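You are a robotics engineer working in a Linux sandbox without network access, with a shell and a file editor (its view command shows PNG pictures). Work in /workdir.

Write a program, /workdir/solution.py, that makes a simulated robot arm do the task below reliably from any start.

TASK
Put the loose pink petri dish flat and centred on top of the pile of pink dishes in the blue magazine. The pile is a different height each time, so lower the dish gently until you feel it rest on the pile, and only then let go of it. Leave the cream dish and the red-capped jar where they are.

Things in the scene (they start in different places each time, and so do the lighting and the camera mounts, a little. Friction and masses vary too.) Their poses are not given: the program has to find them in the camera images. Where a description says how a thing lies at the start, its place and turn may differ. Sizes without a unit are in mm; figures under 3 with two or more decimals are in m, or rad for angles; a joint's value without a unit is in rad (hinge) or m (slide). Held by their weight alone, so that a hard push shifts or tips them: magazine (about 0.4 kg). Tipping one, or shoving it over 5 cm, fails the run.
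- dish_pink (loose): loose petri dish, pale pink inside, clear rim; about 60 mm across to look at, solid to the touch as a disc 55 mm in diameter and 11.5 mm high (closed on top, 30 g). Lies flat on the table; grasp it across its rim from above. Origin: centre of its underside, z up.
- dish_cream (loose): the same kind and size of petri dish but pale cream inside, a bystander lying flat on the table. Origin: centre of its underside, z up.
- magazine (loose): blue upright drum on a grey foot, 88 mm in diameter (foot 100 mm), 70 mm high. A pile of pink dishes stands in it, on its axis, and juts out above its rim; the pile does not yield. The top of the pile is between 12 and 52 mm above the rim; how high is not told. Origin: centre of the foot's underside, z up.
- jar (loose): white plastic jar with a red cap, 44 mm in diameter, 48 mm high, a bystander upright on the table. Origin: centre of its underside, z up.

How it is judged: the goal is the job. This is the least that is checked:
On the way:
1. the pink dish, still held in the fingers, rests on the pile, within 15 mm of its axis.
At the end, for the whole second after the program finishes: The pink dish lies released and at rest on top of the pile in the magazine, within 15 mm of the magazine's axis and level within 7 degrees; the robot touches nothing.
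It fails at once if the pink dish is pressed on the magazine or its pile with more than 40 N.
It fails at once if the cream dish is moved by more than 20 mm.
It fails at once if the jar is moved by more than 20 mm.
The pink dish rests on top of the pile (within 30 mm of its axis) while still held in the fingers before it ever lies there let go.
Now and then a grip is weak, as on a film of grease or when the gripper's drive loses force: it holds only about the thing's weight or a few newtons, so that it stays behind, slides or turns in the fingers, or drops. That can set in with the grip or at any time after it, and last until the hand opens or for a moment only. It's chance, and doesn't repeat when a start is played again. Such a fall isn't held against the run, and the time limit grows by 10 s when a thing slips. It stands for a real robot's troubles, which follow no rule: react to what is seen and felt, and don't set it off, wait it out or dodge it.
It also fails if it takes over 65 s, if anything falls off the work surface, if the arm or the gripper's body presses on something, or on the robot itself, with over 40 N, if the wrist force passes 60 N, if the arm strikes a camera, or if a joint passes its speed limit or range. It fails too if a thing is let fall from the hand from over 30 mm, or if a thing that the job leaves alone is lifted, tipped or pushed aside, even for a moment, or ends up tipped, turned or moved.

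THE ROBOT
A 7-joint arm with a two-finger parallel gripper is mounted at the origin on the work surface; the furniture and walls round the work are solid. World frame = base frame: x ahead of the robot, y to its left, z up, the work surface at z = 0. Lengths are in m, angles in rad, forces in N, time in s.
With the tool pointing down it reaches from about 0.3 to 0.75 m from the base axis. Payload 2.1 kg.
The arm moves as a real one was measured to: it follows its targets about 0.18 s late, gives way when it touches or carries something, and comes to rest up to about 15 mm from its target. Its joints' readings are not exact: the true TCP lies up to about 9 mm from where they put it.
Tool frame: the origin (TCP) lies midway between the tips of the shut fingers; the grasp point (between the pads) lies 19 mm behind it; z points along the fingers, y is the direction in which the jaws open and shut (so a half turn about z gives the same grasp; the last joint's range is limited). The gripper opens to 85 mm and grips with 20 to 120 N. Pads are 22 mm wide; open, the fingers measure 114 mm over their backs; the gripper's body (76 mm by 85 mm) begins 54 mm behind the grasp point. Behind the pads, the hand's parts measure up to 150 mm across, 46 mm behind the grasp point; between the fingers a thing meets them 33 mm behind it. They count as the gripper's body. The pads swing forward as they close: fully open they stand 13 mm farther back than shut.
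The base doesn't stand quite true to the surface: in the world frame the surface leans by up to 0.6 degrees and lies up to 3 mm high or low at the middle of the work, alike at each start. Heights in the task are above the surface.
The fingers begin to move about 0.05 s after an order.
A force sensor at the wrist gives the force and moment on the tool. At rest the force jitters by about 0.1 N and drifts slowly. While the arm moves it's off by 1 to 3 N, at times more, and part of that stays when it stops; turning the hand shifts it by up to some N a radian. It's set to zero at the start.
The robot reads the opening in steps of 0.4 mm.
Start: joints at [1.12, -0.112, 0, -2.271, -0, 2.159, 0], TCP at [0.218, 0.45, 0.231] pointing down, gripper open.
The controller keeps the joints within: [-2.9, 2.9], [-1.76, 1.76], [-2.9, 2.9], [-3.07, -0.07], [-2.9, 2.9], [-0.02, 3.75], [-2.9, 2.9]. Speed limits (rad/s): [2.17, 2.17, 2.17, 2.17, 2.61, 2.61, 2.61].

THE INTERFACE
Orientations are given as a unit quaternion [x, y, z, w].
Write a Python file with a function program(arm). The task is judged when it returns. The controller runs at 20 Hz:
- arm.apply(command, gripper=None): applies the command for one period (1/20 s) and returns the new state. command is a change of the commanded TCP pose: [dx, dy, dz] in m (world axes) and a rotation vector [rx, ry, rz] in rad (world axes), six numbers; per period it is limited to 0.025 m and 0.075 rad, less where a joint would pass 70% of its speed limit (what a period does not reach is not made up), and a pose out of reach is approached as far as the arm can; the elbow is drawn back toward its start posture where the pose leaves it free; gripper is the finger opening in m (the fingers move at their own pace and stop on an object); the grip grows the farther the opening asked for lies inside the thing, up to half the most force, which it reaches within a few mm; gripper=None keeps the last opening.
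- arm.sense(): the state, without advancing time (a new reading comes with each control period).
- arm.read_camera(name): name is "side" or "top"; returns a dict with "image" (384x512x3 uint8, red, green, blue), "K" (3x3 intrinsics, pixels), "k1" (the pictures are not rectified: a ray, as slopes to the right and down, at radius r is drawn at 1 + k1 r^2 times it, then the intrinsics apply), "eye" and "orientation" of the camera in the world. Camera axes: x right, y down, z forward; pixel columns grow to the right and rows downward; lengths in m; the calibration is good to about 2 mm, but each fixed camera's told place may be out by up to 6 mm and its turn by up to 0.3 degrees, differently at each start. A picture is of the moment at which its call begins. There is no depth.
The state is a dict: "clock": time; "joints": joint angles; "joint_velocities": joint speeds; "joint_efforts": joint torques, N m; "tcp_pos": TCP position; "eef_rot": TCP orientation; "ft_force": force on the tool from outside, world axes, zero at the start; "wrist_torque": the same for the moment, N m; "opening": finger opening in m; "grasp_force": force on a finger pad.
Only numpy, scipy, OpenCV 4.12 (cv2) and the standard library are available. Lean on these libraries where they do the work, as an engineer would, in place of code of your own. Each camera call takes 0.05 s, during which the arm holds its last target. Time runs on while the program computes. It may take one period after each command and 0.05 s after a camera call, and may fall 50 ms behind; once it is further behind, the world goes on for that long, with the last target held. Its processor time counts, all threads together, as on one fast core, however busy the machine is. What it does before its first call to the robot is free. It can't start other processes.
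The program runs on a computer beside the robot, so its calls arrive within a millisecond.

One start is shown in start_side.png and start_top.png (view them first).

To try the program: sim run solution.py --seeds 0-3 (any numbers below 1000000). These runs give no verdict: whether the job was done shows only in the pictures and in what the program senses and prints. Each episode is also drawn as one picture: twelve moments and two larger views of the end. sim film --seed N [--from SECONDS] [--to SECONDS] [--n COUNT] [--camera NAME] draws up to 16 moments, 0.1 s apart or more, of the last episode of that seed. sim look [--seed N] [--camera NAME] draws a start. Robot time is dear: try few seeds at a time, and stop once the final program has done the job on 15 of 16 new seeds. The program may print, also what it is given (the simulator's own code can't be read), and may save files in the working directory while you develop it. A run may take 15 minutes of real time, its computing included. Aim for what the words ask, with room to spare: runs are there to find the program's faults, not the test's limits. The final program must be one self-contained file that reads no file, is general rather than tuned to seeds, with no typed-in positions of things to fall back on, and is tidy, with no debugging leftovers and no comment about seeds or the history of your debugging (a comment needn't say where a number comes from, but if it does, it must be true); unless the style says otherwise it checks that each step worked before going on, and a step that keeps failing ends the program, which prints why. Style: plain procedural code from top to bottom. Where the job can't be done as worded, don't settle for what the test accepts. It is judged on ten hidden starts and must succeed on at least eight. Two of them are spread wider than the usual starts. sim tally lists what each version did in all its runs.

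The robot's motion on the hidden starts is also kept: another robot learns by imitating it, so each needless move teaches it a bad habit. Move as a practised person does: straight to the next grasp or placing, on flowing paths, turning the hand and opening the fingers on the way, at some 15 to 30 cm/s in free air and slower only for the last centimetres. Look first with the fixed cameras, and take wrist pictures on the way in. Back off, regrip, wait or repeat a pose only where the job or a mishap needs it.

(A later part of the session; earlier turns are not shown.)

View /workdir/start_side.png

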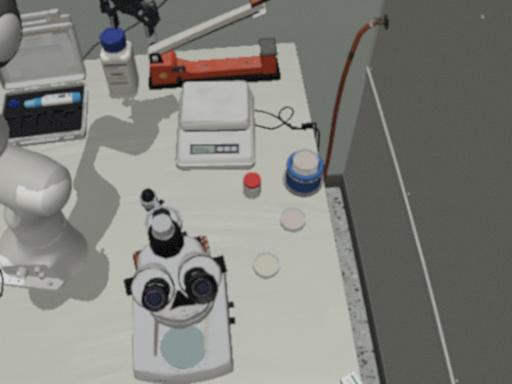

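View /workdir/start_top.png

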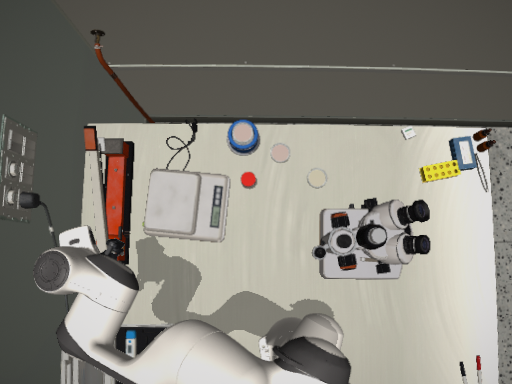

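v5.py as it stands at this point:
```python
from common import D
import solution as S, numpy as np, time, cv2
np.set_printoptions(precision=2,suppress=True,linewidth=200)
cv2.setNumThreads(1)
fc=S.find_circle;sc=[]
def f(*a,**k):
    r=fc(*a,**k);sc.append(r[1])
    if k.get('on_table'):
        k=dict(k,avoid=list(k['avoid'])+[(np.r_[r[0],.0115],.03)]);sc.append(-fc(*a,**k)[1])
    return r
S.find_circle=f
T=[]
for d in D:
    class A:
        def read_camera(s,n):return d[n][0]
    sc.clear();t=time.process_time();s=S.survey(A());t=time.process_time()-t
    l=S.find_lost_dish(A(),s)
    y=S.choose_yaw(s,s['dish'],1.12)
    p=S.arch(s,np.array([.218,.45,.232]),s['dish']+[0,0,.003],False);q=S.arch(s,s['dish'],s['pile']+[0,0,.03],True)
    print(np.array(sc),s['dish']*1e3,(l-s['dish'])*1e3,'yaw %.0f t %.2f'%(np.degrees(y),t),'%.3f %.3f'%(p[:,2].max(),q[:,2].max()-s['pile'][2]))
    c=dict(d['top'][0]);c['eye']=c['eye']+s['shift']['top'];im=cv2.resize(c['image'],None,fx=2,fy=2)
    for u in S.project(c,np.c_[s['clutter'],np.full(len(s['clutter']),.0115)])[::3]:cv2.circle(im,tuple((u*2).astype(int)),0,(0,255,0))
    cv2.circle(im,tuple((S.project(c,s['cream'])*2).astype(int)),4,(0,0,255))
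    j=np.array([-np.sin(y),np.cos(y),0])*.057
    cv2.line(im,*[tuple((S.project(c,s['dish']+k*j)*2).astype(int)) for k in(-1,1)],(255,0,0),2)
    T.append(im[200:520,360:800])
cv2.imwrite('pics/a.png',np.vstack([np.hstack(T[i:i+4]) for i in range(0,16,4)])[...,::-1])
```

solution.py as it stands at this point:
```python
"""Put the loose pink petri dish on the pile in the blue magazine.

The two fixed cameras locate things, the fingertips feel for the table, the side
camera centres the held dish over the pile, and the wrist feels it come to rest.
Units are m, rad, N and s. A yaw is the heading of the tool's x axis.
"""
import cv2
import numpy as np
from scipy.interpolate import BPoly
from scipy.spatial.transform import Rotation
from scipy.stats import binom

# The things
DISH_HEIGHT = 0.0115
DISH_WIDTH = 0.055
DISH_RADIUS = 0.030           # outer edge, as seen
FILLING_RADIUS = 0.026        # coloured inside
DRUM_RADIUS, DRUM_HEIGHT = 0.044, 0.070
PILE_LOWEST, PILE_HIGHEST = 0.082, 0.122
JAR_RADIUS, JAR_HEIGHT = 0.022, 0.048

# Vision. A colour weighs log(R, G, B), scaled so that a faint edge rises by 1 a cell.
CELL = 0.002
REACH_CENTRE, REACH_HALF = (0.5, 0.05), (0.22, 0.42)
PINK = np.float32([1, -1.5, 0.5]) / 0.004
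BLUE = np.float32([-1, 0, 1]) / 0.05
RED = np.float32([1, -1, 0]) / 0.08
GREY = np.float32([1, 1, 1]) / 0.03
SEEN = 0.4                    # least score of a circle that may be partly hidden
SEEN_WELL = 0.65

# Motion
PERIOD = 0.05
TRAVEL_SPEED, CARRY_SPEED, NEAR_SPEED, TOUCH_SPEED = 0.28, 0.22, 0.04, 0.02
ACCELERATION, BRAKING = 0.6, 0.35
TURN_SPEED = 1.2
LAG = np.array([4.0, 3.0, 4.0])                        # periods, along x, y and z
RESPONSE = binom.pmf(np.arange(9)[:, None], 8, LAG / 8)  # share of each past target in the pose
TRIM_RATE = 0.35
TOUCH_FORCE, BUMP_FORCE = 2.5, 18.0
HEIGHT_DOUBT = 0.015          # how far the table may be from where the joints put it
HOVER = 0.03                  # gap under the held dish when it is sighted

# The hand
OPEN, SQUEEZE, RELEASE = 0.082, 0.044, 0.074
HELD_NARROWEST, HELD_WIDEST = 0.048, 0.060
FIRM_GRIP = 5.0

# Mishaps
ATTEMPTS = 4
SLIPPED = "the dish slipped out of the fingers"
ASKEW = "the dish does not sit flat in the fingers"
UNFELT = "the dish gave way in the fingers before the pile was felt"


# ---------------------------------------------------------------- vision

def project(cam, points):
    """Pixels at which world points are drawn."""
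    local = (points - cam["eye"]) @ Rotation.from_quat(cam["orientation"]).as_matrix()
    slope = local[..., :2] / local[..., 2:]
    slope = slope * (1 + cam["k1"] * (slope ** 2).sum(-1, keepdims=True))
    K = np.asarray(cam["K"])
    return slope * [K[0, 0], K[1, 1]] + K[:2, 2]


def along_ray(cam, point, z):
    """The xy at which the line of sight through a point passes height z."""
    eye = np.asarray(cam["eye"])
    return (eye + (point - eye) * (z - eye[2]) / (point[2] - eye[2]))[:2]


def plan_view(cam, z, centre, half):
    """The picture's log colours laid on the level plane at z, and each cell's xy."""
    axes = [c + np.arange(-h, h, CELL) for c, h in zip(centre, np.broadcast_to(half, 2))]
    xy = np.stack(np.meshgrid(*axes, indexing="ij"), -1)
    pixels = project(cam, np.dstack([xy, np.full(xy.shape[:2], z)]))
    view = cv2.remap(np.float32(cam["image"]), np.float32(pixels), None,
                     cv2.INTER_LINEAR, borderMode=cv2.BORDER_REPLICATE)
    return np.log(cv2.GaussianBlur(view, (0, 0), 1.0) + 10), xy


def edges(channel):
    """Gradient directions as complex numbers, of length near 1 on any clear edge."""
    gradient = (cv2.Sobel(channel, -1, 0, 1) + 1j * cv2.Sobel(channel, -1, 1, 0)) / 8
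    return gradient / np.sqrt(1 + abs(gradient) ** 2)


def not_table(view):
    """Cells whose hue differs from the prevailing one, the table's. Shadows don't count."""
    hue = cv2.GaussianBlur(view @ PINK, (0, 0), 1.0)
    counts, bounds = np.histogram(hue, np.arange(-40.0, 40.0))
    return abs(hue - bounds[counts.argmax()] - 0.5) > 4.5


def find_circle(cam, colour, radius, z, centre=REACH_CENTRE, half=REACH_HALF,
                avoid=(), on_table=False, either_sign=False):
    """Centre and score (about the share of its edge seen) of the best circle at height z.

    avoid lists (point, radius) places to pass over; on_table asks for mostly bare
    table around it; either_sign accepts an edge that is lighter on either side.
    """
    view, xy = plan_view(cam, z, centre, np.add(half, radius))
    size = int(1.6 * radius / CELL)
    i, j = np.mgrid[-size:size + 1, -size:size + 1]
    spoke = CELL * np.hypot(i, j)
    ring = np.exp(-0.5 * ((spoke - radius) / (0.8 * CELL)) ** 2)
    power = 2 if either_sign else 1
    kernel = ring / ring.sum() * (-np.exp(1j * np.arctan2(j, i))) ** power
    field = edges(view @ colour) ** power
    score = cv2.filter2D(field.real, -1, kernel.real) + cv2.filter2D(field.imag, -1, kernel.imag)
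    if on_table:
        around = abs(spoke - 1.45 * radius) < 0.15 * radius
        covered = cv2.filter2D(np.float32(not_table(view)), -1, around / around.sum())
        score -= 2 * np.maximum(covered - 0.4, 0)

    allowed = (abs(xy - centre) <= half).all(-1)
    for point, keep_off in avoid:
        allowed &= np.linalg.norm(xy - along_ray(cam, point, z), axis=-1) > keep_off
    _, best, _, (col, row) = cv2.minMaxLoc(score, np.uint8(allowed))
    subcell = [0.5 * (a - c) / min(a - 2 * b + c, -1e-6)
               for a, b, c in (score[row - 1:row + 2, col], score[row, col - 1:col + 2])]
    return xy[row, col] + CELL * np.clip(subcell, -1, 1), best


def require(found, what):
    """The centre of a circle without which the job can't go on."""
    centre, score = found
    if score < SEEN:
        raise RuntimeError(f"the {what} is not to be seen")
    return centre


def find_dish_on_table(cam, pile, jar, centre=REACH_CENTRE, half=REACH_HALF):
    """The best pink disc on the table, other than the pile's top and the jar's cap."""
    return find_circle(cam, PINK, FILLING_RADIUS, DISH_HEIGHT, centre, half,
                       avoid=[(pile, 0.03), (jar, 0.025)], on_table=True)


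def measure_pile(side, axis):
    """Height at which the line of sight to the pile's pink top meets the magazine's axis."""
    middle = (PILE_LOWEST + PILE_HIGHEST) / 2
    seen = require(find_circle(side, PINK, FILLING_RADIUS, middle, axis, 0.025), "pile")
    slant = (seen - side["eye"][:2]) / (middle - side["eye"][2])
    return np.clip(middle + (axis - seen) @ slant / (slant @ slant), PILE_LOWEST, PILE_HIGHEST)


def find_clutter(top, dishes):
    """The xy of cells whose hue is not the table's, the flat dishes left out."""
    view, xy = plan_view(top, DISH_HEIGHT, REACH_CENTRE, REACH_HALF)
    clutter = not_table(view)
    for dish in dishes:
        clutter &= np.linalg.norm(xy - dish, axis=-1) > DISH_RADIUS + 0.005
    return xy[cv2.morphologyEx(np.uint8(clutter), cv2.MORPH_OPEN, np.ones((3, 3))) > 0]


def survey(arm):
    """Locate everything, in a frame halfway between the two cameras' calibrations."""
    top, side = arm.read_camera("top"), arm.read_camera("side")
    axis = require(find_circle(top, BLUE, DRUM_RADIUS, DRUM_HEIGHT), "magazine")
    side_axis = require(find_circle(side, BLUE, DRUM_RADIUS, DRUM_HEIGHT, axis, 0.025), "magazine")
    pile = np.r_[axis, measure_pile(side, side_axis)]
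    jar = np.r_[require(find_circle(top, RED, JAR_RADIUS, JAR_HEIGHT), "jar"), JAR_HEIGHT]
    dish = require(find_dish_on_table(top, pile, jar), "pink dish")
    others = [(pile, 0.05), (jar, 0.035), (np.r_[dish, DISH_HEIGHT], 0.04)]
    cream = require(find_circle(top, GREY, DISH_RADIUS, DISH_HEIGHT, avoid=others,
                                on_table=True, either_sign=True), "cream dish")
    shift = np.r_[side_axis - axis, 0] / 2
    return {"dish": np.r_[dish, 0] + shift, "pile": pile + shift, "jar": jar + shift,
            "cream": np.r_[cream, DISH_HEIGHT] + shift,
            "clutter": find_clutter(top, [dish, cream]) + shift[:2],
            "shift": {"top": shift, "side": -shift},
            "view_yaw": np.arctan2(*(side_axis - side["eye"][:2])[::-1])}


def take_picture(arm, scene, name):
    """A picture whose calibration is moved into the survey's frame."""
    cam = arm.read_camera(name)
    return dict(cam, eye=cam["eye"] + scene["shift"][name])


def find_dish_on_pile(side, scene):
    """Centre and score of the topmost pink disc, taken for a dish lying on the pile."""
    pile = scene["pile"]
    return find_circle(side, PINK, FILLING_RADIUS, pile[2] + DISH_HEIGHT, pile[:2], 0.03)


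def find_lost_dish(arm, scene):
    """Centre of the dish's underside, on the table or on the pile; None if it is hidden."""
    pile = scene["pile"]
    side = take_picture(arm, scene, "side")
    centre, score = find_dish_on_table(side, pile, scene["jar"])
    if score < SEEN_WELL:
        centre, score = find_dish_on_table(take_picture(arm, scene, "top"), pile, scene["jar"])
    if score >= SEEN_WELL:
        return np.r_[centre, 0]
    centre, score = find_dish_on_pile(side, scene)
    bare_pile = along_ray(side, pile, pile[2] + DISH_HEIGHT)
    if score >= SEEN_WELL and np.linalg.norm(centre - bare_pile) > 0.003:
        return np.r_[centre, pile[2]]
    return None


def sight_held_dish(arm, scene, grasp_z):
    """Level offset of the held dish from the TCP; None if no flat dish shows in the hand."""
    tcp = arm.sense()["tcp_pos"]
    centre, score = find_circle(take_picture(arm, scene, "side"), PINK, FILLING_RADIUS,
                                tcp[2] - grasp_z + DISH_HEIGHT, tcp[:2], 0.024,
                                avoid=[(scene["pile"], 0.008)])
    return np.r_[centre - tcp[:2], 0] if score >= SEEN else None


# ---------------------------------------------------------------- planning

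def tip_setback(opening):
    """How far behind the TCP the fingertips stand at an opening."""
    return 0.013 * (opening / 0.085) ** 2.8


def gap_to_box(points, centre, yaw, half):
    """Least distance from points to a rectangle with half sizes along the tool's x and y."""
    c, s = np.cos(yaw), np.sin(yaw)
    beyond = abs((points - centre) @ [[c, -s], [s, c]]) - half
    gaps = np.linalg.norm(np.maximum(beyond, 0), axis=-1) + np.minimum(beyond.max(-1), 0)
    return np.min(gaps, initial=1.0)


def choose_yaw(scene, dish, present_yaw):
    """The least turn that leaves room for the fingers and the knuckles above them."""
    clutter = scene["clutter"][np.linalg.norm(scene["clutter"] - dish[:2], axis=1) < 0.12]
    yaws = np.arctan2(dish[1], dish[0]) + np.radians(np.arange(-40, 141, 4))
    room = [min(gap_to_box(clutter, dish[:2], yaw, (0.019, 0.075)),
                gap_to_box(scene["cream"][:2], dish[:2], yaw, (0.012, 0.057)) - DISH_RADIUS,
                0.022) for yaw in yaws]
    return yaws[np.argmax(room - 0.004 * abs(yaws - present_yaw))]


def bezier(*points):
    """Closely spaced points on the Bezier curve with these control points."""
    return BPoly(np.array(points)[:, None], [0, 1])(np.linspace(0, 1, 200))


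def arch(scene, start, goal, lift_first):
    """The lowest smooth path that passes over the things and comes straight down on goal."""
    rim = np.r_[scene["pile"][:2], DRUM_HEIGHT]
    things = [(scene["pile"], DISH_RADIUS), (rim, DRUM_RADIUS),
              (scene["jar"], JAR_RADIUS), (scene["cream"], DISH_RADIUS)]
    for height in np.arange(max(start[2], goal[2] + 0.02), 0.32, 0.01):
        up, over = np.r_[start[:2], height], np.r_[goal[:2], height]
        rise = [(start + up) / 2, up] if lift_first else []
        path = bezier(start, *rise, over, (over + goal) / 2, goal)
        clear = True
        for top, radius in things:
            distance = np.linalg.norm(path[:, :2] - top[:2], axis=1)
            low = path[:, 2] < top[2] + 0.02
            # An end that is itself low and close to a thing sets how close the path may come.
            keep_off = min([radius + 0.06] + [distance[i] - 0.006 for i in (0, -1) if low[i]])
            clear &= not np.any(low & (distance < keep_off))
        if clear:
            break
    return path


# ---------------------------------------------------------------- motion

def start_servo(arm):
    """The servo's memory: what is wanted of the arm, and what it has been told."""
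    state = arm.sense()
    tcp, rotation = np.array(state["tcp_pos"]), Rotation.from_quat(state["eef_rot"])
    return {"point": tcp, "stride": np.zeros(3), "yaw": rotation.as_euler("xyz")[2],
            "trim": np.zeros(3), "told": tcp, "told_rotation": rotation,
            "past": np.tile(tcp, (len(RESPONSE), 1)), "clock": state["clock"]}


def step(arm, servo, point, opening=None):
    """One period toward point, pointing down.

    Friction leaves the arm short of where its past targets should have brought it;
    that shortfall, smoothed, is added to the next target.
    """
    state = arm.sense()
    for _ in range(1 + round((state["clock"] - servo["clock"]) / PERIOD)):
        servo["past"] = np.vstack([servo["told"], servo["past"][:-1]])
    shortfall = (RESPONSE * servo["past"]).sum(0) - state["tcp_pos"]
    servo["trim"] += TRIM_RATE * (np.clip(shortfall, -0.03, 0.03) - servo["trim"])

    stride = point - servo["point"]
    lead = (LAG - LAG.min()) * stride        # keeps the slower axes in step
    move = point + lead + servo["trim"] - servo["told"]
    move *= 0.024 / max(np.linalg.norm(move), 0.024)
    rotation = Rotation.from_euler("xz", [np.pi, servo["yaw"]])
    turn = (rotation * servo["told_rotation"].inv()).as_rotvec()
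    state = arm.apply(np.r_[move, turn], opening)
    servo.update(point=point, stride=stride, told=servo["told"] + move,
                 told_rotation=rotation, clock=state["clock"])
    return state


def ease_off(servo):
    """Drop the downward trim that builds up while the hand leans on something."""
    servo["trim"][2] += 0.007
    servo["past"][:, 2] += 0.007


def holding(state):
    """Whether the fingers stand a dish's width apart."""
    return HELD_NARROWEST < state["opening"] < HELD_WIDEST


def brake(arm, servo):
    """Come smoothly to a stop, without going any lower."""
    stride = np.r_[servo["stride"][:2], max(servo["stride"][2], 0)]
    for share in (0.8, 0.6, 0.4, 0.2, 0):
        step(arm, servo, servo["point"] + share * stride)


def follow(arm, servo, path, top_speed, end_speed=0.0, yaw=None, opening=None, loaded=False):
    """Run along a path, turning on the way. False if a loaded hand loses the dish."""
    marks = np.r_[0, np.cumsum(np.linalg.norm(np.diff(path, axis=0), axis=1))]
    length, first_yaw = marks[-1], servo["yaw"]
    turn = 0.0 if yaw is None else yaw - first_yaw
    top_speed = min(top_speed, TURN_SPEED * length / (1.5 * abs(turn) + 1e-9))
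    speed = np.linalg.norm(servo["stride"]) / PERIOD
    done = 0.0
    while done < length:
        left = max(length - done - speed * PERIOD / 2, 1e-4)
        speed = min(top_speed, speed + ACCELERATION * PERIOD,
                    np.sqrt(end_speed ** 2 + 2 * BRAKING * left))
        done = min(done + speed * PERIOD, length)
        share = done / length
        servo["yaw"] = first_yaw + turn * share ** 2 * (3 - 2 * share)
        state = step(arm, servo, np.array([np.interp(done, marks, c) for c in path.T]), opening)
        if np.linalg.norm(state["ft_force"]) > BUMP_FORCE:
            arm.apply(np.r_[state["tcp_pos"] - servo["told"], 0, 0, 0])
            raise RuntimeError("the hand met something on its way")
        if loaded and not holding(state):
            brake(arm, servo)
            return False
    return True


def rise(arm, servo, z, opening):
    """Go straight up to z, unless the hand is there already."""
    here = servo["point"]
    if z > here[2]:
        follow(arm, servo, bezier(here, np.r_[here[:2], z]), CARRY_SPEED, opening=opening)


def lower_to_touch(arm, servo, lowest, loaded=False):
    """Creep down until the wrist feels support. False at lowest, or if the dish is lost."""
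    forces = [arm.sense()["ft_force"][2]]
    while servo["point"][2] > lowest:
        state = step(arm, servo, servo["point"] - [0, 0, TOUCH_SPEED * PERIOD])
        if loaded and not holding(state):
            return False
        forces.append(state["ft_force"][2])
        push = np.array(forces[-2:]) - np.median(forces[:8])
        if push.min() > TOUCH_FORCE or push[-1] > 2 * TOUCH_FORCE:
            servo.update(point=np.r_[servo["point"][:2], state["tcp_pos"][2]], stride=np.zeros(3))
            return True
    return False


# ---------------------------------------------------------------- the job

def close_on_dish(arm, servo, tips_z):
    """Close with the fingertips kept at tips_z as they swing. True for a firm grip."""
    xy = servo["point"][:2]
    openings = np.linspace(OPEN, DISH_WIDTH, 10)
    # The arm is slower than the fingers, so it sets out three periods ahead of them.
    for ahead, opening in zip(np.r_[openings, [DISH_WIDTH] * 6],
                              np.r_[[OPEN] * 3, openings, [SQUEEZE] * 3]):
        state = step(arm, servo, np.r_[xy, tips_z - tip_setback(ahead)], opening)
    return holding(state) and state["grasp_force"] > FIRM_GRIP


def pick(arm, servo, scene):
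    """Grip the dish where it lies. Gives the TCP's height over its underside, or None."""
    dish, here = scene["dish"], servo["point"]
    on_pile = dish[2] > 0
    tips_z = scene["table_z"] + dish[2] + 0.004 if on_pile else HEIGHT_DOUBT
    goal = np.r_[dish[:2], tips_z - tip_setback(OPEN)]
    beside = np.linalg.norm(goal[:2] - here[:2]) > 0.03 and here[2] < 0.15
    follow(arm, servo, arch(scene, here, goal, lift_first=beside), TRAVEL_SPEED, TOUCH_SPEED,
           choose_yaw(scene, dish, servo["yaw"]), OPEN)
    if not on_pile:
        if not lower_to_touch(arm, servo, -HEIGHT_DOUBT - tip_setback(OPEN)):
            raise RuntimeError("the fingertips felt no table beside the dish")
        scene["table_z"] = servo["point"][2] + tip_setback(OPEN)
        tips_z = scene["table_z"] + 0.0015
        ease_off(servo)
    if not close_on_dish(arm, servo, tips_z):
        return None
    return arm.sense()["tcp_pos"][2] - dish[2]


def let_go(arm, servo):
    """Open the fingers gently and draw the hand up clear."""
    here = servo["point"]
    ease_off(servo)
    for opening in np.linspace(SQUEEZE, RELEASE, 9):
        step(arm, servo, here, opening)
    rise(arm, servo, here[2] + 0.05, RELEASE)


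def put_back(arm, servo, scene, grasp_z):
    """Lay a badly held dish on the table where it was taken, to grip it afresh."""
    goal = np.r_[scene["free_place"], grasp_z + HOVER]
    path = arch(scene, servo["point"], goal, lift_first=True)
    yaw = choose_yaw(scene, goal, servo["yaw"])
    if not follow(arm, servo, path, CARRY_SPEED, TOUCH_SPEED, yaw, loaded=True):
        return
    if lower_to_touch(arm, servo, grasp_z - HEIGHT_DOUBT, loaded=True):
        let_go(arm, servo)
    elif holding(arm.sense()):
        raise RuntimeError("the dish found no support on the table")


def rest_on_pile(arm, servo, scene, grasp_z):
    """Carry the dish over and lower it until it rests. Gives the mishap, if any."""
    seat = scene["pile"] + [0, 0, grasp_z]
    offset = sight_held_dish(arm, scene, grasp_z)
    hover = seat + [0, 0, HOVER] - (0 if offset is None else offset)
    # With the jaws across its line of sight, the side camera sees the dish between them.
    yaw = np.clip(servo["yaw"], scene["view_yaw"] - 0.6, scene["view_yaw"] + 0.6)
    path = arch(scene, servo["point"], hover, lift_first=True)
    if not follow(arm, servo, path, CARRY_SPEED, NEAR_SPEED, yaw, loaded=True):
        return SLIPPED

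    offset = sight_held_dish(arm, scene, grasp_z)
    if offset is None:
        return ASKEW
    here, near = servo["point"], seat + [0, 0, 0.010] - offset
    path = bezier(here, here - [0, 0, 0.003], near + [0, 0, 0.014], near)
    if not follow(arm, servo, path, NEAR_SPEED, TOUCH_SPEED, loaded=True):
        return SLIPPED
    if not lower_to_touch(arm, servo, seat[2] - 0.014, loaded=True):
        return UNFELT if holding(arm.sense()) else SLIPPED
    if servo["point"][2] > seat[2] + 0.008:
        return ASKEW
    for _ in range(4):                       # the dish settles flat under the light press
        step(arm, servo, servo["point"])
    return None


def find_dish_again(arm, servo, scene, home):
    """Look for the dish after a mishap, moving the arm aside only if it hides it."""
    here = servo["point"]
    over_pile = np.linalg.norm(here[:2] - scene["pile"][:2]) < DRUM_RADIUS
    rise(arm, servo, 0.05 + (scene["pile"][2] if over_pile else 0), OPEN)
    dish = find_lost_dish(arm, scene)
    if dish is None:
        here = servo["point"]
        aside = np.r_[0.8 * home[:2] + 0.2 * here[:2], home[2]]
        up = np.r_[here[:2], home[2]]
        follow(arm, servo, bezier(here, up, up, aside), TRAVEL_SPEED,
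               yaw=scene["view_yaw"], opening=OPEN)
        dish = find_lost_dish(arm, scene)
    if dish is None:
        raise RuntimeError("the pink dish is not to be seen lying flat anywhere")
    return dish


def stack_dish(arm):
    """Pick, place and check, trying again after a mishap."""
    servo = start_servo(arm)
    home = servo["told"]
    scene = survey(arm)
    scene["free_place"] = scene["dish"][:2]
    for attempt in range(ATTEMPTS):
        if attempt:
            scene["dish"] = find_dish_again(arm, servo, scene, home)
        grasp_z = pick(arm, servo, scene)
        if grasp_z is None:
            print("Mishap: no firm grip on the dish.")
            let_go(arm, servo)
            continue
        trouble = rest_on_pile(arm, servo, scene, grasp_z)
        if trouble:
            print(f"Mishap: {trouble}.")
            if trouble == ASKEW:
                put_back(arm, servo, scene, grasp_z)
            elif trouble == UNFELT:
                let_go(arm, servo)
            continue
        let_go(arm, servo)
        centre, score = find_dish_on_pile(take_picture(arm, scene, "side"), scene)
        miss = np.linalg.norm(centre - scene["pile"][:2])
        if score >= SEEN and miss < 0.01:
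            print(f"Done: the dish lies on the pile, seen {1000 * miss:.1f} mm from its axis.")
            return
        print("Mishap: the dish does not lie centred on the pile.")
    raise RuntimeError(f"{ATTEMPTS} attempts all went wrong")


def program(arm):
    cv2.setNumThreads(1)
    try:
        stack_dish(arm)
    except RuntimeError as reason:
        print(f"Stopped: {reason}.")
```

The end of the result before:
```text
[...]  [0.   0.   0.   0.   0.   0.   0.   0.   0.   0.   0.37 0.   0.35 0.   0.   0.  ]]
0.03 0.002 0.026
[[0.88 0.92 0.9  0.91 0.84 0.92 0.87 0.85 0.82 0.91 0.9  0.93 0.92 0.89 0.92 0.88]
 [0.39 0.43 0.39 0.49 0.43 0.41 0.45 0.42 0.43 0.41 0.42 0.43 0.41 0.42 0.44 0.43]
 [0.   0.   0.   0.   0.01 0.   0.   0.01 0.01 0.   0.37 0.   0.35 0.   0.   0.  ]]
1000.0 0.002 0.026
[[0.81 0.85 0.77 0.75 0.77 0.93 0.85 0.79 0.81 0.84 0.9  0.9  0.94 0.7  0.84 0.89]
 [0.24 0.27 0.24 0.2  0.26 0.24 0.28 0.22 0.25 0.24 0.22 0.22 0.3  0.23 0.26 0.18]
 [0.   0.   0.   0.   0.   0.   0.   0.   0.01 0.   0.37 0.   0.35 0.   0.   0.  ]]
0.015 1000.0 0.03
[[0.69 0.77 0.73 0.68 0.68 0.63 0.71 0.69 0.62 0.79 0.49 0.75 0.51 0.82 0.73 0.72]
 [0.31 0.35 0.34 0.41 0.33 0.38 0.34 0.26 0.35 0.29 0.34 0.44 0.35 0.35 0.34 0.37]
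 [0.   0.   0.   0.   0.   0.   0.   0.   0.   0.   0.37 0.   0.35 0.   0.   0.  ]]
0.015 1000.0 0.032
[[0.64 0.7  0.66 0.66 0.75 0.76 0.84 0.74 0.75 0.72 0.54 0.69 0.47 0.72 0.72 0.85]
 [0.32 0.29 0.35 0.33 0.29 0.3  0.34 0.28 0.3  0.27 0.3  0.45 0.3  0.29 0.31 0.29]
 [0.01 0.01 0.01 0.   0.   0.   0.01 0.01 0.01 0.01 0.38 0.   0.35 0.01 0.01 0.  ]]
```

```bash
cd /workdir; python3 - <<'E'
s=open('solution.py').read()
def rep(a,b):
    global s
    assert a in s,a
    s=s.replace(a,b)
rep("GREY = np.float32([1, 1, 1]) / 0.03","YELLOW = np.float32([0, 1, -1]) / 0.002")
rep("""find_circle(top, GREY, DISH_RADIUS, DISH_HEIGHT, avoid=others,
                                on_table=True, either_sign=True)""","""find_circle(top, YELLOW, FILLING_RADIUS, DISH_HEIGHT, avoid=others,
                                on_table=True, either_sign=True)""")
rep("either_sign accepts an edge that is lighter on either side","either_sign lets the colour be stronger inside or outside")
rep("""        left = max(length - done - speed * PERIOD / 2, 1e-4)
        speed = min(top_speed, speed + ACCELERATION * PERIOD,
                    np.sqrt(end_speed ** 2 + 2 * BRAKING * left))
""","""        braking_speed = np.sqrt(EASE_SPEED ** 2 + 2 * BRAKING * (length - done)) - EASE_SPEED
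        speed = min(top_speed, speed + ACCELERATION * PERIOD, end_speed + braking_speed)
""")
rep("end_speed=0.0, yaw=None, opening=None, loaded=False):","end_speed=TOUCH_SPEED, yaw=None, opening=None,\n           loaded=False):")
rep("ACCELERATION, BRAKING = 0.6, 0.35\n","ACCELERATION, BRAKING = 0.6, 0.5\nEASE_SPEED = 0.12             # braking fades out below about this speed\n")
rep("0.22, 0.04, 0.02","0.22, 0.03, 0.016")
rep("HEIGHT_DOUBT = 0.015 ","HEIGHT_DOUBT = 0.014 ")
open('solution.py','w').write(s)
E
python3 v5.py | cut -c25-70; cat solution.py hook.py > dev.py; sim run dev.py --seeds 9-14 | grep -v drawn
```

```text
  0.9  -0.42  0.82 -0.39  0.84 -0.43] [561.63 
  0.93 -0.41  0.86 -0.4   0.87 -0.42] [491.7  
  0.93 -0.47  0.8  -0.42  0.84 -0.4 ] [554.43 
  0.94 -0.46  0.76 -0.46  0.91 -0.4 ] [ 527.73
  0.97 -0.44  0.84 -0.48  0.92 -0.4 ] [485.77 
  0.98 -0.5   0.94 -0.39  0.95 -0.36] [ 487.12
  0.98 -0.47  0.87 -0.45  0.92 -0.44] [545.08 
  0.96 -0.49  0.8  -0.43  0.89 -0.39] [506.18 
  0.96 -0.43  0.83 -0.56  0.87 -0.81] [418.78 
  0.88 -0.49  0.85 -0.45  0.89 -0.4 ] [516.76 
  0.97 -0.45  0.9  -0.46  0.92 -0.43] [555.34 
  0.97 -0.45  0.91 -0.44  0.89 -0.45] [476.53 
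  0.97 -0.47  0.94 -0.45  0.93 -0.4 ] [495.68 
  0.88 -0.39  0.72 -0.47  0.87 -0.42] [510.36 
  0.95 -0.45  0.85 -0.47  0.83 -0.36] [476.92 
  0.98 -0.44  0.88 -0.38  0.95 -0.42] [531.41 
seed 9: ran (11.16 s, 0.11 s of it while the program computed)
  peaks (forces smoothed over 0.04 s; joint_speed as a share of its limit): {'wrist_N': 10.07, 'joint_speed': 0.33}
  printed:
    0.21 survey {'dish': [555.0, 12.0, 0.0], 'pile': [594.0, 163.0, 109.0], 'jar': [463.0, 121.0, 48.0], 'cream': [444.0, 3.0, 12.0]} tcp [218.  450.5 232. ] Fz 0.0 op 85.4 gf 0 sc 0.90
    0.21 choose_yaw 1.1386 tcp [218.  450.5 232. ] Fz 0.0 op 85.4 gf 0 sc 0.90
    4.21 lower_to_touch True tcp [555.8  12.8  -6.7] Fz 7.2 op 82.0 gf 4 sc 0.90
    5.01 close_on_dish True tcp [563.4  12.4   3.7] Fz -0.1 op 52.2 gf 63 sc 0.90
    5.06 sight_held_dish [-0.0046  0.0001  0.    ] tcp [562.8  12.7   3.8] Fz -0.1 op 52.2 gf 63 sc 0.91
    6.81 sight_held_dish [-0.0056  0.0028  0.    ] tcp [599.4 161.8 140.8] Fz -0.7 op 52.2 gf 63 sc 0.85
    8.36 lower_to_touch True tcp [600.9 159.4 113.2] Fz 6.4 op 52.2 gf 63 sc 0.85
    Done: the dish lies on the pile, seen 1.9 mm from its axis.
    id 2600421
seed 10: ran (11.68 s, 0.13 s of it while the program computed)
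  peaks (forces smoothed over 0.04 s; joint_speed as a share of its limit): {'wrist_N': 10.8, 'joint_speed': 0.37}
  printed:
    0.23 survey {'dish': [517.0, -43.0, 0.0], 'pile': [597.0, 160.0, 102.0], 'jar': [433.0, 139.0, 48.0], 'cream': [606.0, 13.0, 12.0]} tcp [218.1 450.4 232. ] Fz 0.0 op 85.4 gf 0 sc 0.85
    0.23 choose_yaw 1.1044 tcp [218.1 450.4 232. ] Fz 0.0 op 85.4 gf 0 sc 0.85
    4.28 lower_to_touch True tcp [517.3 -41.6  -6.8] Fz 8.2 op 82.0 gf 4 sc 0.85
    5.08 close_on_dish True tcp [524.6 -43.4   3.6] Fz -0.1 op 52.2 gf 62 sc 0.85
    5.13 sight_held_dish [-0.0064  0.0021  0.    ] tcp [524.  -43.2   3.7] Fz -0.4 op 52.2 gf 63 sc 0.87
    7.08 sight_held_dish [-0.0086  0.0054  0.    ] tcp [604.7 158.  135.4] Fz -0.6 op 52.2 gf 63 sc 0.84
    8.88 lower_to_touch True tcp [607.  153.8 105.1] Fz 3.5 op 52.2 gf 63 sc 0.84
    Done: the dish lies on the pile, seen 3.4 mm from its axis.
    id 2750907
seed 11: ran (11.62 s, 0.12 s of it while the program computed)
  peaks (forces smoothed over 0.04 s; joint_speed as a share of its limit): {'wrist_N': 12.28, 'joint_speed': 0.38}
  printed:
    0.23 survey {'dish': [477.0, -48.0, 0.0], 'pile': [568.0, 113.0, 86.0], 'jar': [397.0, 115.0, 48.0], 'cream': [573.0, -57.0, 12.0]} tcp [218.  450.5 232. ] Fz -0.1 op 85.4 gf 0 sc 0.91
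    0.23 choose_yaw 0.8079 tcp [218.  450.5 232. ] Fz -0.1 op 85.4 gf 0 sc 0.91
    4.22 lower_to_touch True tcp [476.8 -46.9  -6.8] Fz 9.9 op 82.0 gf 5 sc 0.91
    5.03 close_on_dish True tcp [483.3 -47.7   2.9] Fz 0.0 op 52.5 gf 63 sc 0.91
    5.08 sight_held_dish [-0.0112 -0.0004  0.    ] tcp [482.9 -47.4   3.1] Fz -0.0 op 52.5 gf 63 sc 0.70
    6.88 sight_held_dish [-0.0093  0.0067  0.    ] tcp [579.6 113.4 117.8] Fz -0.6 op 53.7 gf 29 sc 0.79
    8.82 lower_to_touch True tcp [578.3 105.6  87.9] Fz 4.8 op 53.7 gf 29 sc 0.79
    Done: the dish lies on the pile, seen 2.7 mm from its axis.
    id 2632053
seed 12: ran (11.18 s, 0.13 s of it while the program computed)
  peaks (forces smoothed over 0.04 s; joint_speed as a share of its limit): {'wrist_N': 10.72, 'joint_speed': 0.34}
  printed:
    0.23 survey {'dish': [496.0, 57.0, 0.0], 'pile': [562.0, 223.0, 95.0], 'jar': [449.0, 131.0, 48.0], 'cream': [418.0, -22.0, 12.0]} tcp [218.  450.5 232. ] Fz -0.1 op 85.4 gf 0 sc 0.94
    0.23 choose_yaw 1.4419 tcp [218.  450.5 232. ] Fz -0.1 op 85.4 gf 0 sc 0.94
    3.98 lower_to_touch True tcp [495.8  58.4  -7.1] Fz 10.3 op 82.0 gf 5 sc 0.94
    4.78 close_on_dish True tcp [502.3  57.9   3.3] Fz 0.2 op 52.5 gf 63 sc 0.94
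    4.83 sight_held_dish [-0.0058 -0.0002  0.    ] tcp [502.1  57.9   3.5] Fz 0.3 op 52.5 gf 63 sc 0.90
    6.58 sight_held_dish [-0.0077  0.004   0.    ] tcp [568.4 222.7 127.5] Fz -0.6 op 52.5 gf 63 sc 0.86
    8.38 lower_to_touch True tcp [570.9 218.   98. ] Fz 3.3 op 52.5 gf 63 sc 0.86
    Done: the dish lies on the pile, seen 3.4 mm from its axis.
    id 2670641
seed 13: ran (11.22 s, 0.17 s of it while the program computed)
  peaks (forces smoothed over 0.04 s; joint_speed as a share of its limit): {'wrist_N': 14.33, 'joint_speed': 0.42}
  printed:
    0.28 survey {'dish': [477.0, 51.0, 0.0], 'pile': [593.0, 201.0, 84.0], 'jar': [402.0, 109.0, 48.0], 'cream': [609.0, -29.0, 12.0]} tcp [218.  450.5 232. ] Fz 0.1 op 85.4 gf 0 sc 0.85
    0.28 choose_yaw 1.7827 tcp [218.  450.5 232. ] Fz 0.1 op 85.4 gf 0 sc 0.85
    3.98 lower_to_touch True tcp [476.9  52.   -7.3] Fz 10.6 op 82.0 gf 6 sc 0.85
    4.78 close_on_dish True tcp [483.8  51.6   3.2] Fz 0.0 op 52.5 gf 63 sc 0.85
    4.83 sight_held_dish [-0.0038 -0.0002  0.    ] tcp [483.7  51.8   3.2] Fz -0.2 op 52.5 gf 63 sc 0.71
    6.62 sight_held_dish [-0.0017  0.0026  0.    ] tcp [598.5 202.6 116.2] Fz -0.8 op 52.5 gf 63 sc 0.69
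    8.43 lower_to_touch True tcp [595.2 198.8  87.1] Fz 3.6 op 52.5 gf 63 sc 0.69
    Done: the dish lies on the pile, seen 1.4 mm from its axis.
    id 2860968
seed 14: ran (11.0 s, 0.1 s of it while the program computed)
  peaks (forces smoothed over 0.04 s; joint_speed as a share of its limit): {'wrist_N': 8.37, 'joint_speed': 0.33}
  printed:
    0.20 survey {'dish': [510.0, 80.0, 0.0], 'pile': [589.0, 167.0, 107.0], 'jar': [408.0, 97.0, 48.0], 'cream': [451.0, 13.0, 12.0]} tcp [218.1 450.4 232. ] Fz -0.1 op 85.4 gf 0 sc 0.72
    0.20 choose_yaw 0.5736 tcp [218.1 450.4 232. ] Fz -0.1 op 85.4 gf 0 sc 0.72
    3.90 lower_to_touch True tcp [510.4  80.5  -7. ] Fz 14.2 op 82.0 gf 8 sc 0.72
    4.70 close_on_dish True tcp [518.1  81.2   2.9] Fz -0.1 op 52.5 gf 63 sc 0.72
    4.75 sight_held_dish [-0.0081  0.0008  0.    ] tcp [517.6  81.3   3.1] Fz 0.1 op 52.5 gf 63 sc 0.66
    6.45 sight_held_dish [-0.0084  0.0074  0.    ] tcp [596.7 167.2 133.5] Fz -1.5 op 52.5 gf 63 sc 0.66
    8.20 lower_to_touch True tcp [598.1 159.4 109.5] Fz 3.0 op 52.5 gf 63 sc 0.66
    Done: the dish lies on the pile, seen 2.6 mm from its axis.
    id 2620336
6 run
```

```bash
cd /workdir; python3 - <<'E'
s=open('solution.py').read()
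def rep(a,b):
    global s
    assert a in s,a
    s=s.replace(a,b)
rep('''def ease_off(servo):
    """Drop the downward trim that builds up while the hand leans on something."""
    servo["trim"][2] += 0.007
    servo["past"][:, 2] += 0.007
''','''def ease_off(servo, inward=0.0):
    """Drop the downward and outward trim that builds up on the way down to a touch."""
    outward = servo["point"][:2] / np.linalg.norm(servo["point"][:2])
    relief = np.r_[-inward * outward, 0.007]
    servo["trim"] += relief
    servo["past"] += relief
''')
rep("        ease_off(servo)\n    if not close","        ease_off(servo, inward=0.010)\n    if not close")
open('solution.py','w').write(s)
E
mk(){ cat solution.py hook.py > $1; cat >> $1 <<E
_I=dict(n=0,top=0)
def _inject(s,g):
    held=s['grasp_force']>8 and s['opening']<.06
    if held:_I['top']=max(_I['top'],s['tcp_pos'][2])
    z=s['tcp_pos'][2];pile=_L['ev'][0][2]['pile']
    if _I['n']==0 and held and ($2):_I['n']=1
    if 0<_I['n']<6:
        _I['n']+=1
        return .06 if _I['n']<6 else SQUEEZE
    return g
E
}
mk ia.py "z>.005"; mk ib.py "z>.07"; mk ic.py "z<pile[2]+.026 and z<_I['top']-.008"
sim run ia.py --seeds 14-15 | cut -c1-150; sim run ib.py --seeds 16-18| cut -c1-150; sim run ic.py --seeds 19-20| cut -c1-150
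```

```text
seed 14: ran (14.22 s, 0.07 s of it while the program computed)
  peaks (forces smoothed over 0.04 s; joint_speed as a share of its limit): {'wrist_N': 8.34, 'joint_speed': 0.33}
  printed:
    0.17 survey {'dish': [510.0, 80.0, 0.0], 'pile': [589.0, 167.0, 107.0], 'jar': [408.0, 97.0, 48.0], 'cream': [451.0, 13.0, 12.0]} tcp [218.1 450.4
    0.17 choose_yaw 0.5736 tcp [218.1 450.4 232. ] Fz -0.1 op 85.4 gf 0 sc 0.72
    3.88 lower_to_touch True tcp [510.4  80.5  -7. ] Fz 14.2 op 82.0 gf 8 sc 0.72
    4.67 close_on_dish True tcp [514.8  81.4   3. ] Fz -0.4 op 52.5 gf 63 sc 0.72
    4.72 sight_held_dish [-0.0098  0.0052  0.    ] tcp [513.9  81.5   3.1] Fz -0.2 op 52.5 gf 63 sc 0.61
    Mishap: the dish slipped out of the fingers.
    5.47 find_lost_dish [0.5062 0.0847 0.    ] tcp [513.3  84.7  93.9] Fz 1.6 op 43.8 gf 0 sc 0.86
    5.47 choose_yaw 0.5847 tcp [513.3  84.7  93.9] Fz 1.6 op 43.8 gf 0 sc 0.86
    7.33 lower_to_touch True tcp [506.3  84.9  -7. ] Fz 4.2 op 82.0 gf 2 sc 0.86
    8.12 close_on_dish True tcp [510.8  86.4   2.9] Fz 0.1 op 52.5 gf 63 sc 0.86
    8.18 sight_held_dish [-0.0112  0.0057  0.    ] tcp [509.9  86.4   2.9] Fz -0.3 op 52.5 gf 63 sc 0.65
    9.88 sight_held_dish [-0.0076  0.0074  0.    ] tcp [599.9 163.1 133. ] Fz -1.9 op 52.5 gf 63 sc 0.71
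    11.43 lower_to_touch True tcp [596.9 158.8 109.6] Fz 5.0 op 52.5 gf 63 sc 0.71
    Done: the dish lies on the pile, seen 2.4 mm from its axis.
    id 2620336
seed 15: ran (14.47 s, 0.07 s of it while the program computed)
  peaks (forces smoothed over 0.04 s; joint_speed as a share of its limit): {'wrist_N': 10.64, 'joint_speed': 0.35}
  printed:
    0.17 survey {'dish': [531.0, -6.0, 0.0], 'pile': [523.0, 127.0, 105.0], 'jar': [360.0, 125.0, 48.0], 'cream': [536.0, -94.0, 12.0]} tcp [218.  450
    0.17 choose_yaw 1.1063 tcp [218.  450.4 232. ] Fz -0.1 op 85.4 gf 0 sc 0.88
    4.17 lower_to_touch True tcp [531.9  -4.7  -6.8] Fz 8.0 op 82.0 gf 4 sc 0.88
    4.97 close_on_dish True tcp [535.8  -5.7   3.4] Fz 0.2 op 52.5 gf 63 sc 0.88
    5.03 sight_held_dish [-0.0057  0.0025  0.    ] tcp [534.8  -5.6   3.6] Fz 0.4 op 52.5 gf 63 sc 0.88
    Mishap: the dish slipped out of the fingers.
    5.72 find_lost_dish [ 0.5245 -0.0021  0.    ] tcp [534.6   0.8  82.3] Fz 1.5 op 43.8 gf 0 sc 0.94
    5.72 choose_yaw 1.113 tcp [534.6   0.8  82.3] Fz 1.5 op 43.8 gf 0 sc 0.94
    7.47 lower_to_touch True tcp [524.5  -1.9  -6.9] Fz 5.8 op 82.0 gf 2 sc 0.94
    8.28 close_on_dish True tcp [529.3  -1.9   3.3] Fz 0.5 op 52.5 gf 63 sc 0.94
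    8.32 sight_held_dish [-0.0057  0.0024  0.    ] tcp [528.6  -1.8   3.4] Fz 0.1 op 52.5 gf 63 sc 0.91
    9.97 sight_held_dish [-0.0077  0.0051  0.    ] tcp [522.7 123.8 141.7] Fz -0.2 op 52.5 gf 63 sc 0.86
    11.68 lower_to_touch True tcp [533.3 122.4 107.1] Fz 2.4 op 52.5 gf 63 sc 0.86
    Done: the dish lies on the pile, seen 4.9 mm from its axis.
    id 2657915
seed 14 drawn, picture: /workdir/pics/film_35_14.png
seed 15 drawn, picture: /workdir/pics/film_35_15.png
2 run
seed 16: ran (15.83 s, 0.08 s of it while the program computed)
  peaks (forces smoothed over 0.04 s; joint_speed as a share of its limit): {'wrist_N': 9.32, 'joint_speed': 0.42}
  printed:
    0.18 survey {'dish': [553.0, -27.0, 0.0], 'pile': [475.0, 84.0, 107.0], 'jar': [310.0, 75.0, 48.0], 'cream': [444.0, -23.0, 12.0]} tcp [218.1 450.
    0.18 choose_yaw 1.4862 tcp [218.1 450.5 232.1] Fz -0.1 op 85.4 gf 0 sc 0.84
    4.28 lower_to_touch True tcp [553.5 -27.1  -6.9] Fz 7.4 op 82.0 gf 4 sc 0.84
    5.08 close_on_dish True tcp [556.4 -27.8   3.7] Fz -0.2 op 52.5 gf 63 sc 0.84
    5.13 sight_held_dish [-0.004   0.0031  0.    ] tcp [555.4 -27.6   3.7] Fz 0.2 op 52.5 gf 63 sc 0.70
    Mishap: the dish slipped out of the fingers.
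    6.23 find_lost_dish [0.5367 0.0025 0.    ] tcp [516.3  26.  143.2] Fz 0.7 op 43.8 gf 0 sc 0.91
    6.23 choose_yaw 2.4481 tcp [516.3  26.  143.2] Fz 0.7 op 43.8 gf 0 sc 0.91
    8.58 lower_to_touch True tcp [536.6   2.8  -7.2] Fz 11.3 op 82.0 gf 7 sc 0.91
    9.38 close_on_dish True tcp [541.1   0.9   3.5] Fz -0.0 op 52.5 gf 63 sc 0.91
    9.43 sight_held_dish [0.001 0.002 0.   ] tcp [540.7   1.    3.4] Fz -0.1 op 52.5 gf 63 sc 0.68
    11.28 sight_held_dish [-0.0009  0.0047  0.    ] tcp [468.1  82.9 144.4] Fz -0.8 op 52.5 gf 63 sc 0.59
    13.03 lower_to_touch True tcp [477.4  79.6 109.2] Fz 2.3 op 52.5 gf 63 sc 0.59
    Done: the dish lies on the pile, seen 3.8 mm from its axis.
    id 2599248
seed 17: ran (15.1 s, 0.1 s of it while the program computed)
  peaks (forces smoothed over 0.04 s; joint_speed as a share of its limit): {'wrist_N': 9.55, 'joint_speed': 0.33}
  printed:
    0.20 survey {'dish': [555.0, -17.0, 0.0], 'pile': [586.0, 149.0, 89.0], 'jar': [405.0, 103.0, 48.0], 'cream': [476.0, -0.0, 12.0]} tcp [218.1 450.
    0.20 choose_yaw 0.3874 tcp [218.1 450.5 232.1] Fz 0.0 op 85.4 gf 0 sc 0.81
    4.25 lower_to_touch True tcp [555.7 -16.3  -6.4] Fz 5.7 op 82.0 gf 2 sc 0.81
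    5.05 close_on_dish True tcp [559.7 -16.9   3.9] Fz 0.2 op 52.5 gf 63 sc 0.81
    5.10 sight_held_dish [-0.0042  0.0071  0.    ] tcp [558.8 -16.6   4. ] Fz 0.4 op 52.5 gf 63 sc 0.51
    Mishap: the dish slipped out of the fingers.
    6.20 find_lost_dish [0.5497 0.029  0.    ] tcp [563.1  64.2 128.8] Fz 0.4 op 43.8 gf 0 sc 0.84
    6.20 choose_yaw 0.6113 tcp [563.1  64.2 128.8] Fz 0.4 op 43.8 gf 0 sc 0.84
    8.25 lower_to_touch True tcp [547.3  29.4  -6.9] Fz 10.0 op 82.0 gf 6 sc 0.84
    9.05 close_on_dish True tcp [553.3  29.5   3.8] Fz 0.0 op 52.5 gf 63 sc 0.84
    9.10 sight_held_dish [-0.0077  0.0022  0.    ] tcp [553.3  29.7   4. ] Fz -0.2 op 52.5 gf 63 sc 0.65
    10.65 sight_held_dish [-0.0067  0.0076  0.    ] tcp [592.7 147.9 120.6] Fz -0.8 op 52.5 gf 63 sc 0.53
    12.30 lower_to_touch True tcp [595.2 142.   93.3] Fz 3.2 op 52.5 gf 63 sc 0.53
    Done: the dish lies on the pile, seen 3.8 mm from its axis.
    id 2829406
seed 18: ran (15.35 s, 0.1 s of it while the program computed)
  peaks (forces smoothed over 0.04 s; joint_speed as a share of its limit): {'wrist_N': 5.71, 'joint_speed': 0.34}
  printed:
    0.20 survey {'dish': [602.0, 47.0, 0.0], 'pile': [456.0, 81.0, 119.0], 'jar': [332.0, -11.0, 48.0], 'cream': [410.0, -28.0, 12.0]} tcp [218.1 450.
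    0.20 choose_yaw 0.1481 tcp [218.1 450.4 232.1] Fz -0.1 op 85.4 gf 0 sc 0.84
    4.15 lower_to_touch True tcp [602.5  48.1  -6.2] Fz 12.1 op 82.0 gf 7 sc 0.84
    4.95 close_on_dish True tcp [605.6  47.4   4.3] Fz 0.1 op 52.5 gf 63 sc 0.84
    5.00 sight_held_dish [-0.0094  0.0115  0.    ] tcp [604.7  47.6   4.4] Fz -0.3 op 52.5 gf 63 sc 0.48
    Mishap: the dish slipped out of the fingers.
    6.10 find_lost_dish [0.5913 0.062  0.    ] tcp [547.8  56.8 149.2] Fz 0.7 op 43.8 gf 0 sc 0.81
    6.10 choose_yaw 0.2441 tcp [547.8  56.8 149.2] Fz 0.7 op 43.8 gf 0 sc 0.81
    8.35 lower_to_touch True tcp [592.4  62.3  -7.1] Fz 2.6 op 82.0 gf 1 sc 0.81
    9.15 close_on_dish True tcp [593.1  63.    3.1] Fz 0.3 op 52.5 gf 63 sc 0.81
    9.20 sight_held_dish [-0.0053  0.0067  0.    ] tcp [592.4  63.2   3.2] Fz -0.5 op 52.5 gf 63 sc 0.51
    10.85 sight_held_dish [-0.0018  0.0137  0.    ] tcp [457.   71.3 155.7] Fz -0.5 op 52.5 gf 63 sc 0.51
    12.55 lower_to_touch True tcp [459.1  67.5 122.7] Fz 2.4 op 52.5 gf 63 sc 0.51
    Done: the dish lies on the pile, seen 3.3 mm from its axis.
    id 2569455
seed 16 drawn, picture: /workdir/pics/film_38_16.png
seed 17 drawn, picture: /workdir/pics/film_38_17.png
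seed 18 drawn, picture: /workdir/pics/film_38_18.png
3 run
seed 19: ran (15.07 s, 0.12 s of it while the program computed)
  peaks (forces smoothed over 0.04 s; joint_speed as a share of its limit): {'wrist_N': 9.34, 'joint_speed': 0.45}
  printed:
    0.23 survey {'dish': [510.0, 81.0, 0.0], 'pile': [568.0, 222.0, 93.0], 'jar': [449.0, 135.0, 48.0], 'cream': [425.0, 9.0, 12.0]} tcp [218.  450.4 
    0.23 choose_yaw 1.9037 tcp [218.  450.4 232. ] Fz -0.0 op 85.4 gf 0 sc 0.82
    3.92 lower_to_touch True tcp [510.2  82.5  -7.2] Fz 6.1 op 82.0 gf 4 sc 0.82
    4.72 close_on_dish True tcp [514.6  81.9   3.4] Fz 0.3 op 52.5 gf 63 sc 0.82
    4.78 sight_held_dish [-0.0001  0.0017  0.    ] tcp [513.9  81.8   3.4] Fz -0.5 op 52.5 gf 63 sc 0.83
    6.42 sight_held_dish [0.0007 0.0038 0.    ] tcp [568.8 220.3 123.8] Fz -0.8 op 52.5 gf 63 sc 0.80
    Mishap: the dish slipped out of the fingers.
    8.07 find_lost_dish [0.5677 0.2233 0.0929] tcp [567.9 218.3 143.8] Fz 0.6 op 82.0 gf 0 sc 0.87
    8.07 choose_yaw 1.9106 tcp [567.9 218.3 143.8] Fz 0.6 op 82.0 gf 0 sc 0.87
    9.68 close_on_dish True tcp [570.7 224.9  98.5] Fz 0.0 op 51.8 gf 62 sc 0.87
    9.72 sight_held_dish [0.0025 0.0009 0.    ] tcp [570.8 224.9  98.8] Fz 0.1 op 51.8 gf 62 sc 0.82
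    10.47 sight_held_dish [0.0025 0.0017 0.    ] tcp [565.8 221.2 141.3] Fz -0.1 op 51.8 gf 62 sc 0.81
    12.28 lower_to_touch True tcp [566.1 220.6  97.2] Fz 3.1 op 51.8 gf 63 sc 0.81
    Done: the dish lies on the pile, seen 2.2 mm from its axis.
    id 2674773
seed 20: ran (15.17 s, 0.12 s of it while the program computed)
  peaks (forces smoothed over 0.04 s; joint_speed as a share of its limit): {'wrist_N': 8.38, 'joint_speed': 0.32}
  printed:
    0.22 survey {'dish': [539.0, 88.0, 0.0], 'pile': [568.0, 244.0, 97.0], 'jar': [367.0, 123.0, 48.0], 'cream': [454.0, -44.0, 12.0]} tcp [218.  450.
    0.22 choose_yaw 1.1397 tcp [218.  450.5 232.1] Fz -0.1 op 85.4 gf 0 sc 0.90
    3.97 lower_to_touch True tcp [538.9  89.3  -6.9] Fz 10.3 op 82.0 gf 5 sc 0.90
    4.77 close_on_dish True tcp [543.5  89.1   3.5] Fz -0.0 op 52.5 gf 63 sc 0.90
    4.82 sight_held_dish [-0.0024  0.0008  0.    ] tcp [542.6  89.1   3.6] Fz -0.0 op 52.5 gf 63 sc 0.81
    6.52 sight_held_dish [-0.0026  0.0033  0.    ] tcp [571.3 243.4 129.1] Fz -0.7 op 52.5 gf 63 sc 0.78
    Mishap: the dish slipped out of the fingers.
    8.17 find_lost_dish [0.5662 0.2445 0.0974] tcp [570.9 241.6 148.1] Fz 0.8 op 82.0 gf 0 sc 0.81
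    8.17 choose_yaw 1.1058 tcp [570.9 241.6 148.1] Fz 0.8 op 82.0 gf 0 sc 0.81
    9.77 close_on_dish True tcp [568.7 246.  103.3] Fz 0.3 op 52.2 gf 63 sc 0.81
    9.82 sight_held_dish [-0.0038  0.0026  0.    ] tcp [568.8 246.1 103.7] Fz 0.2 op 52.2 gf 63 sc 0.77
    10.57 sight_held_dish [-0.0035  0.0029  0.    ] tcp [567.2 242.9 145.5] Fz 0.4 op 52.2 gf 63 sc 0.77
    12.37 lower_to_touch True tcp [572.5 241.6 101.8] Fz 3.0 op 52.2 gf 63 sc 0.77
    Done: the dish lies on the pile, seen 2.7 mm from its axis.
    id 2924693
seed 19 drawn, picture: /workdir/pics/film_40_19.png
seed 20 drawn, picture: /workdir/pics/film_40_20.png
2 run
```

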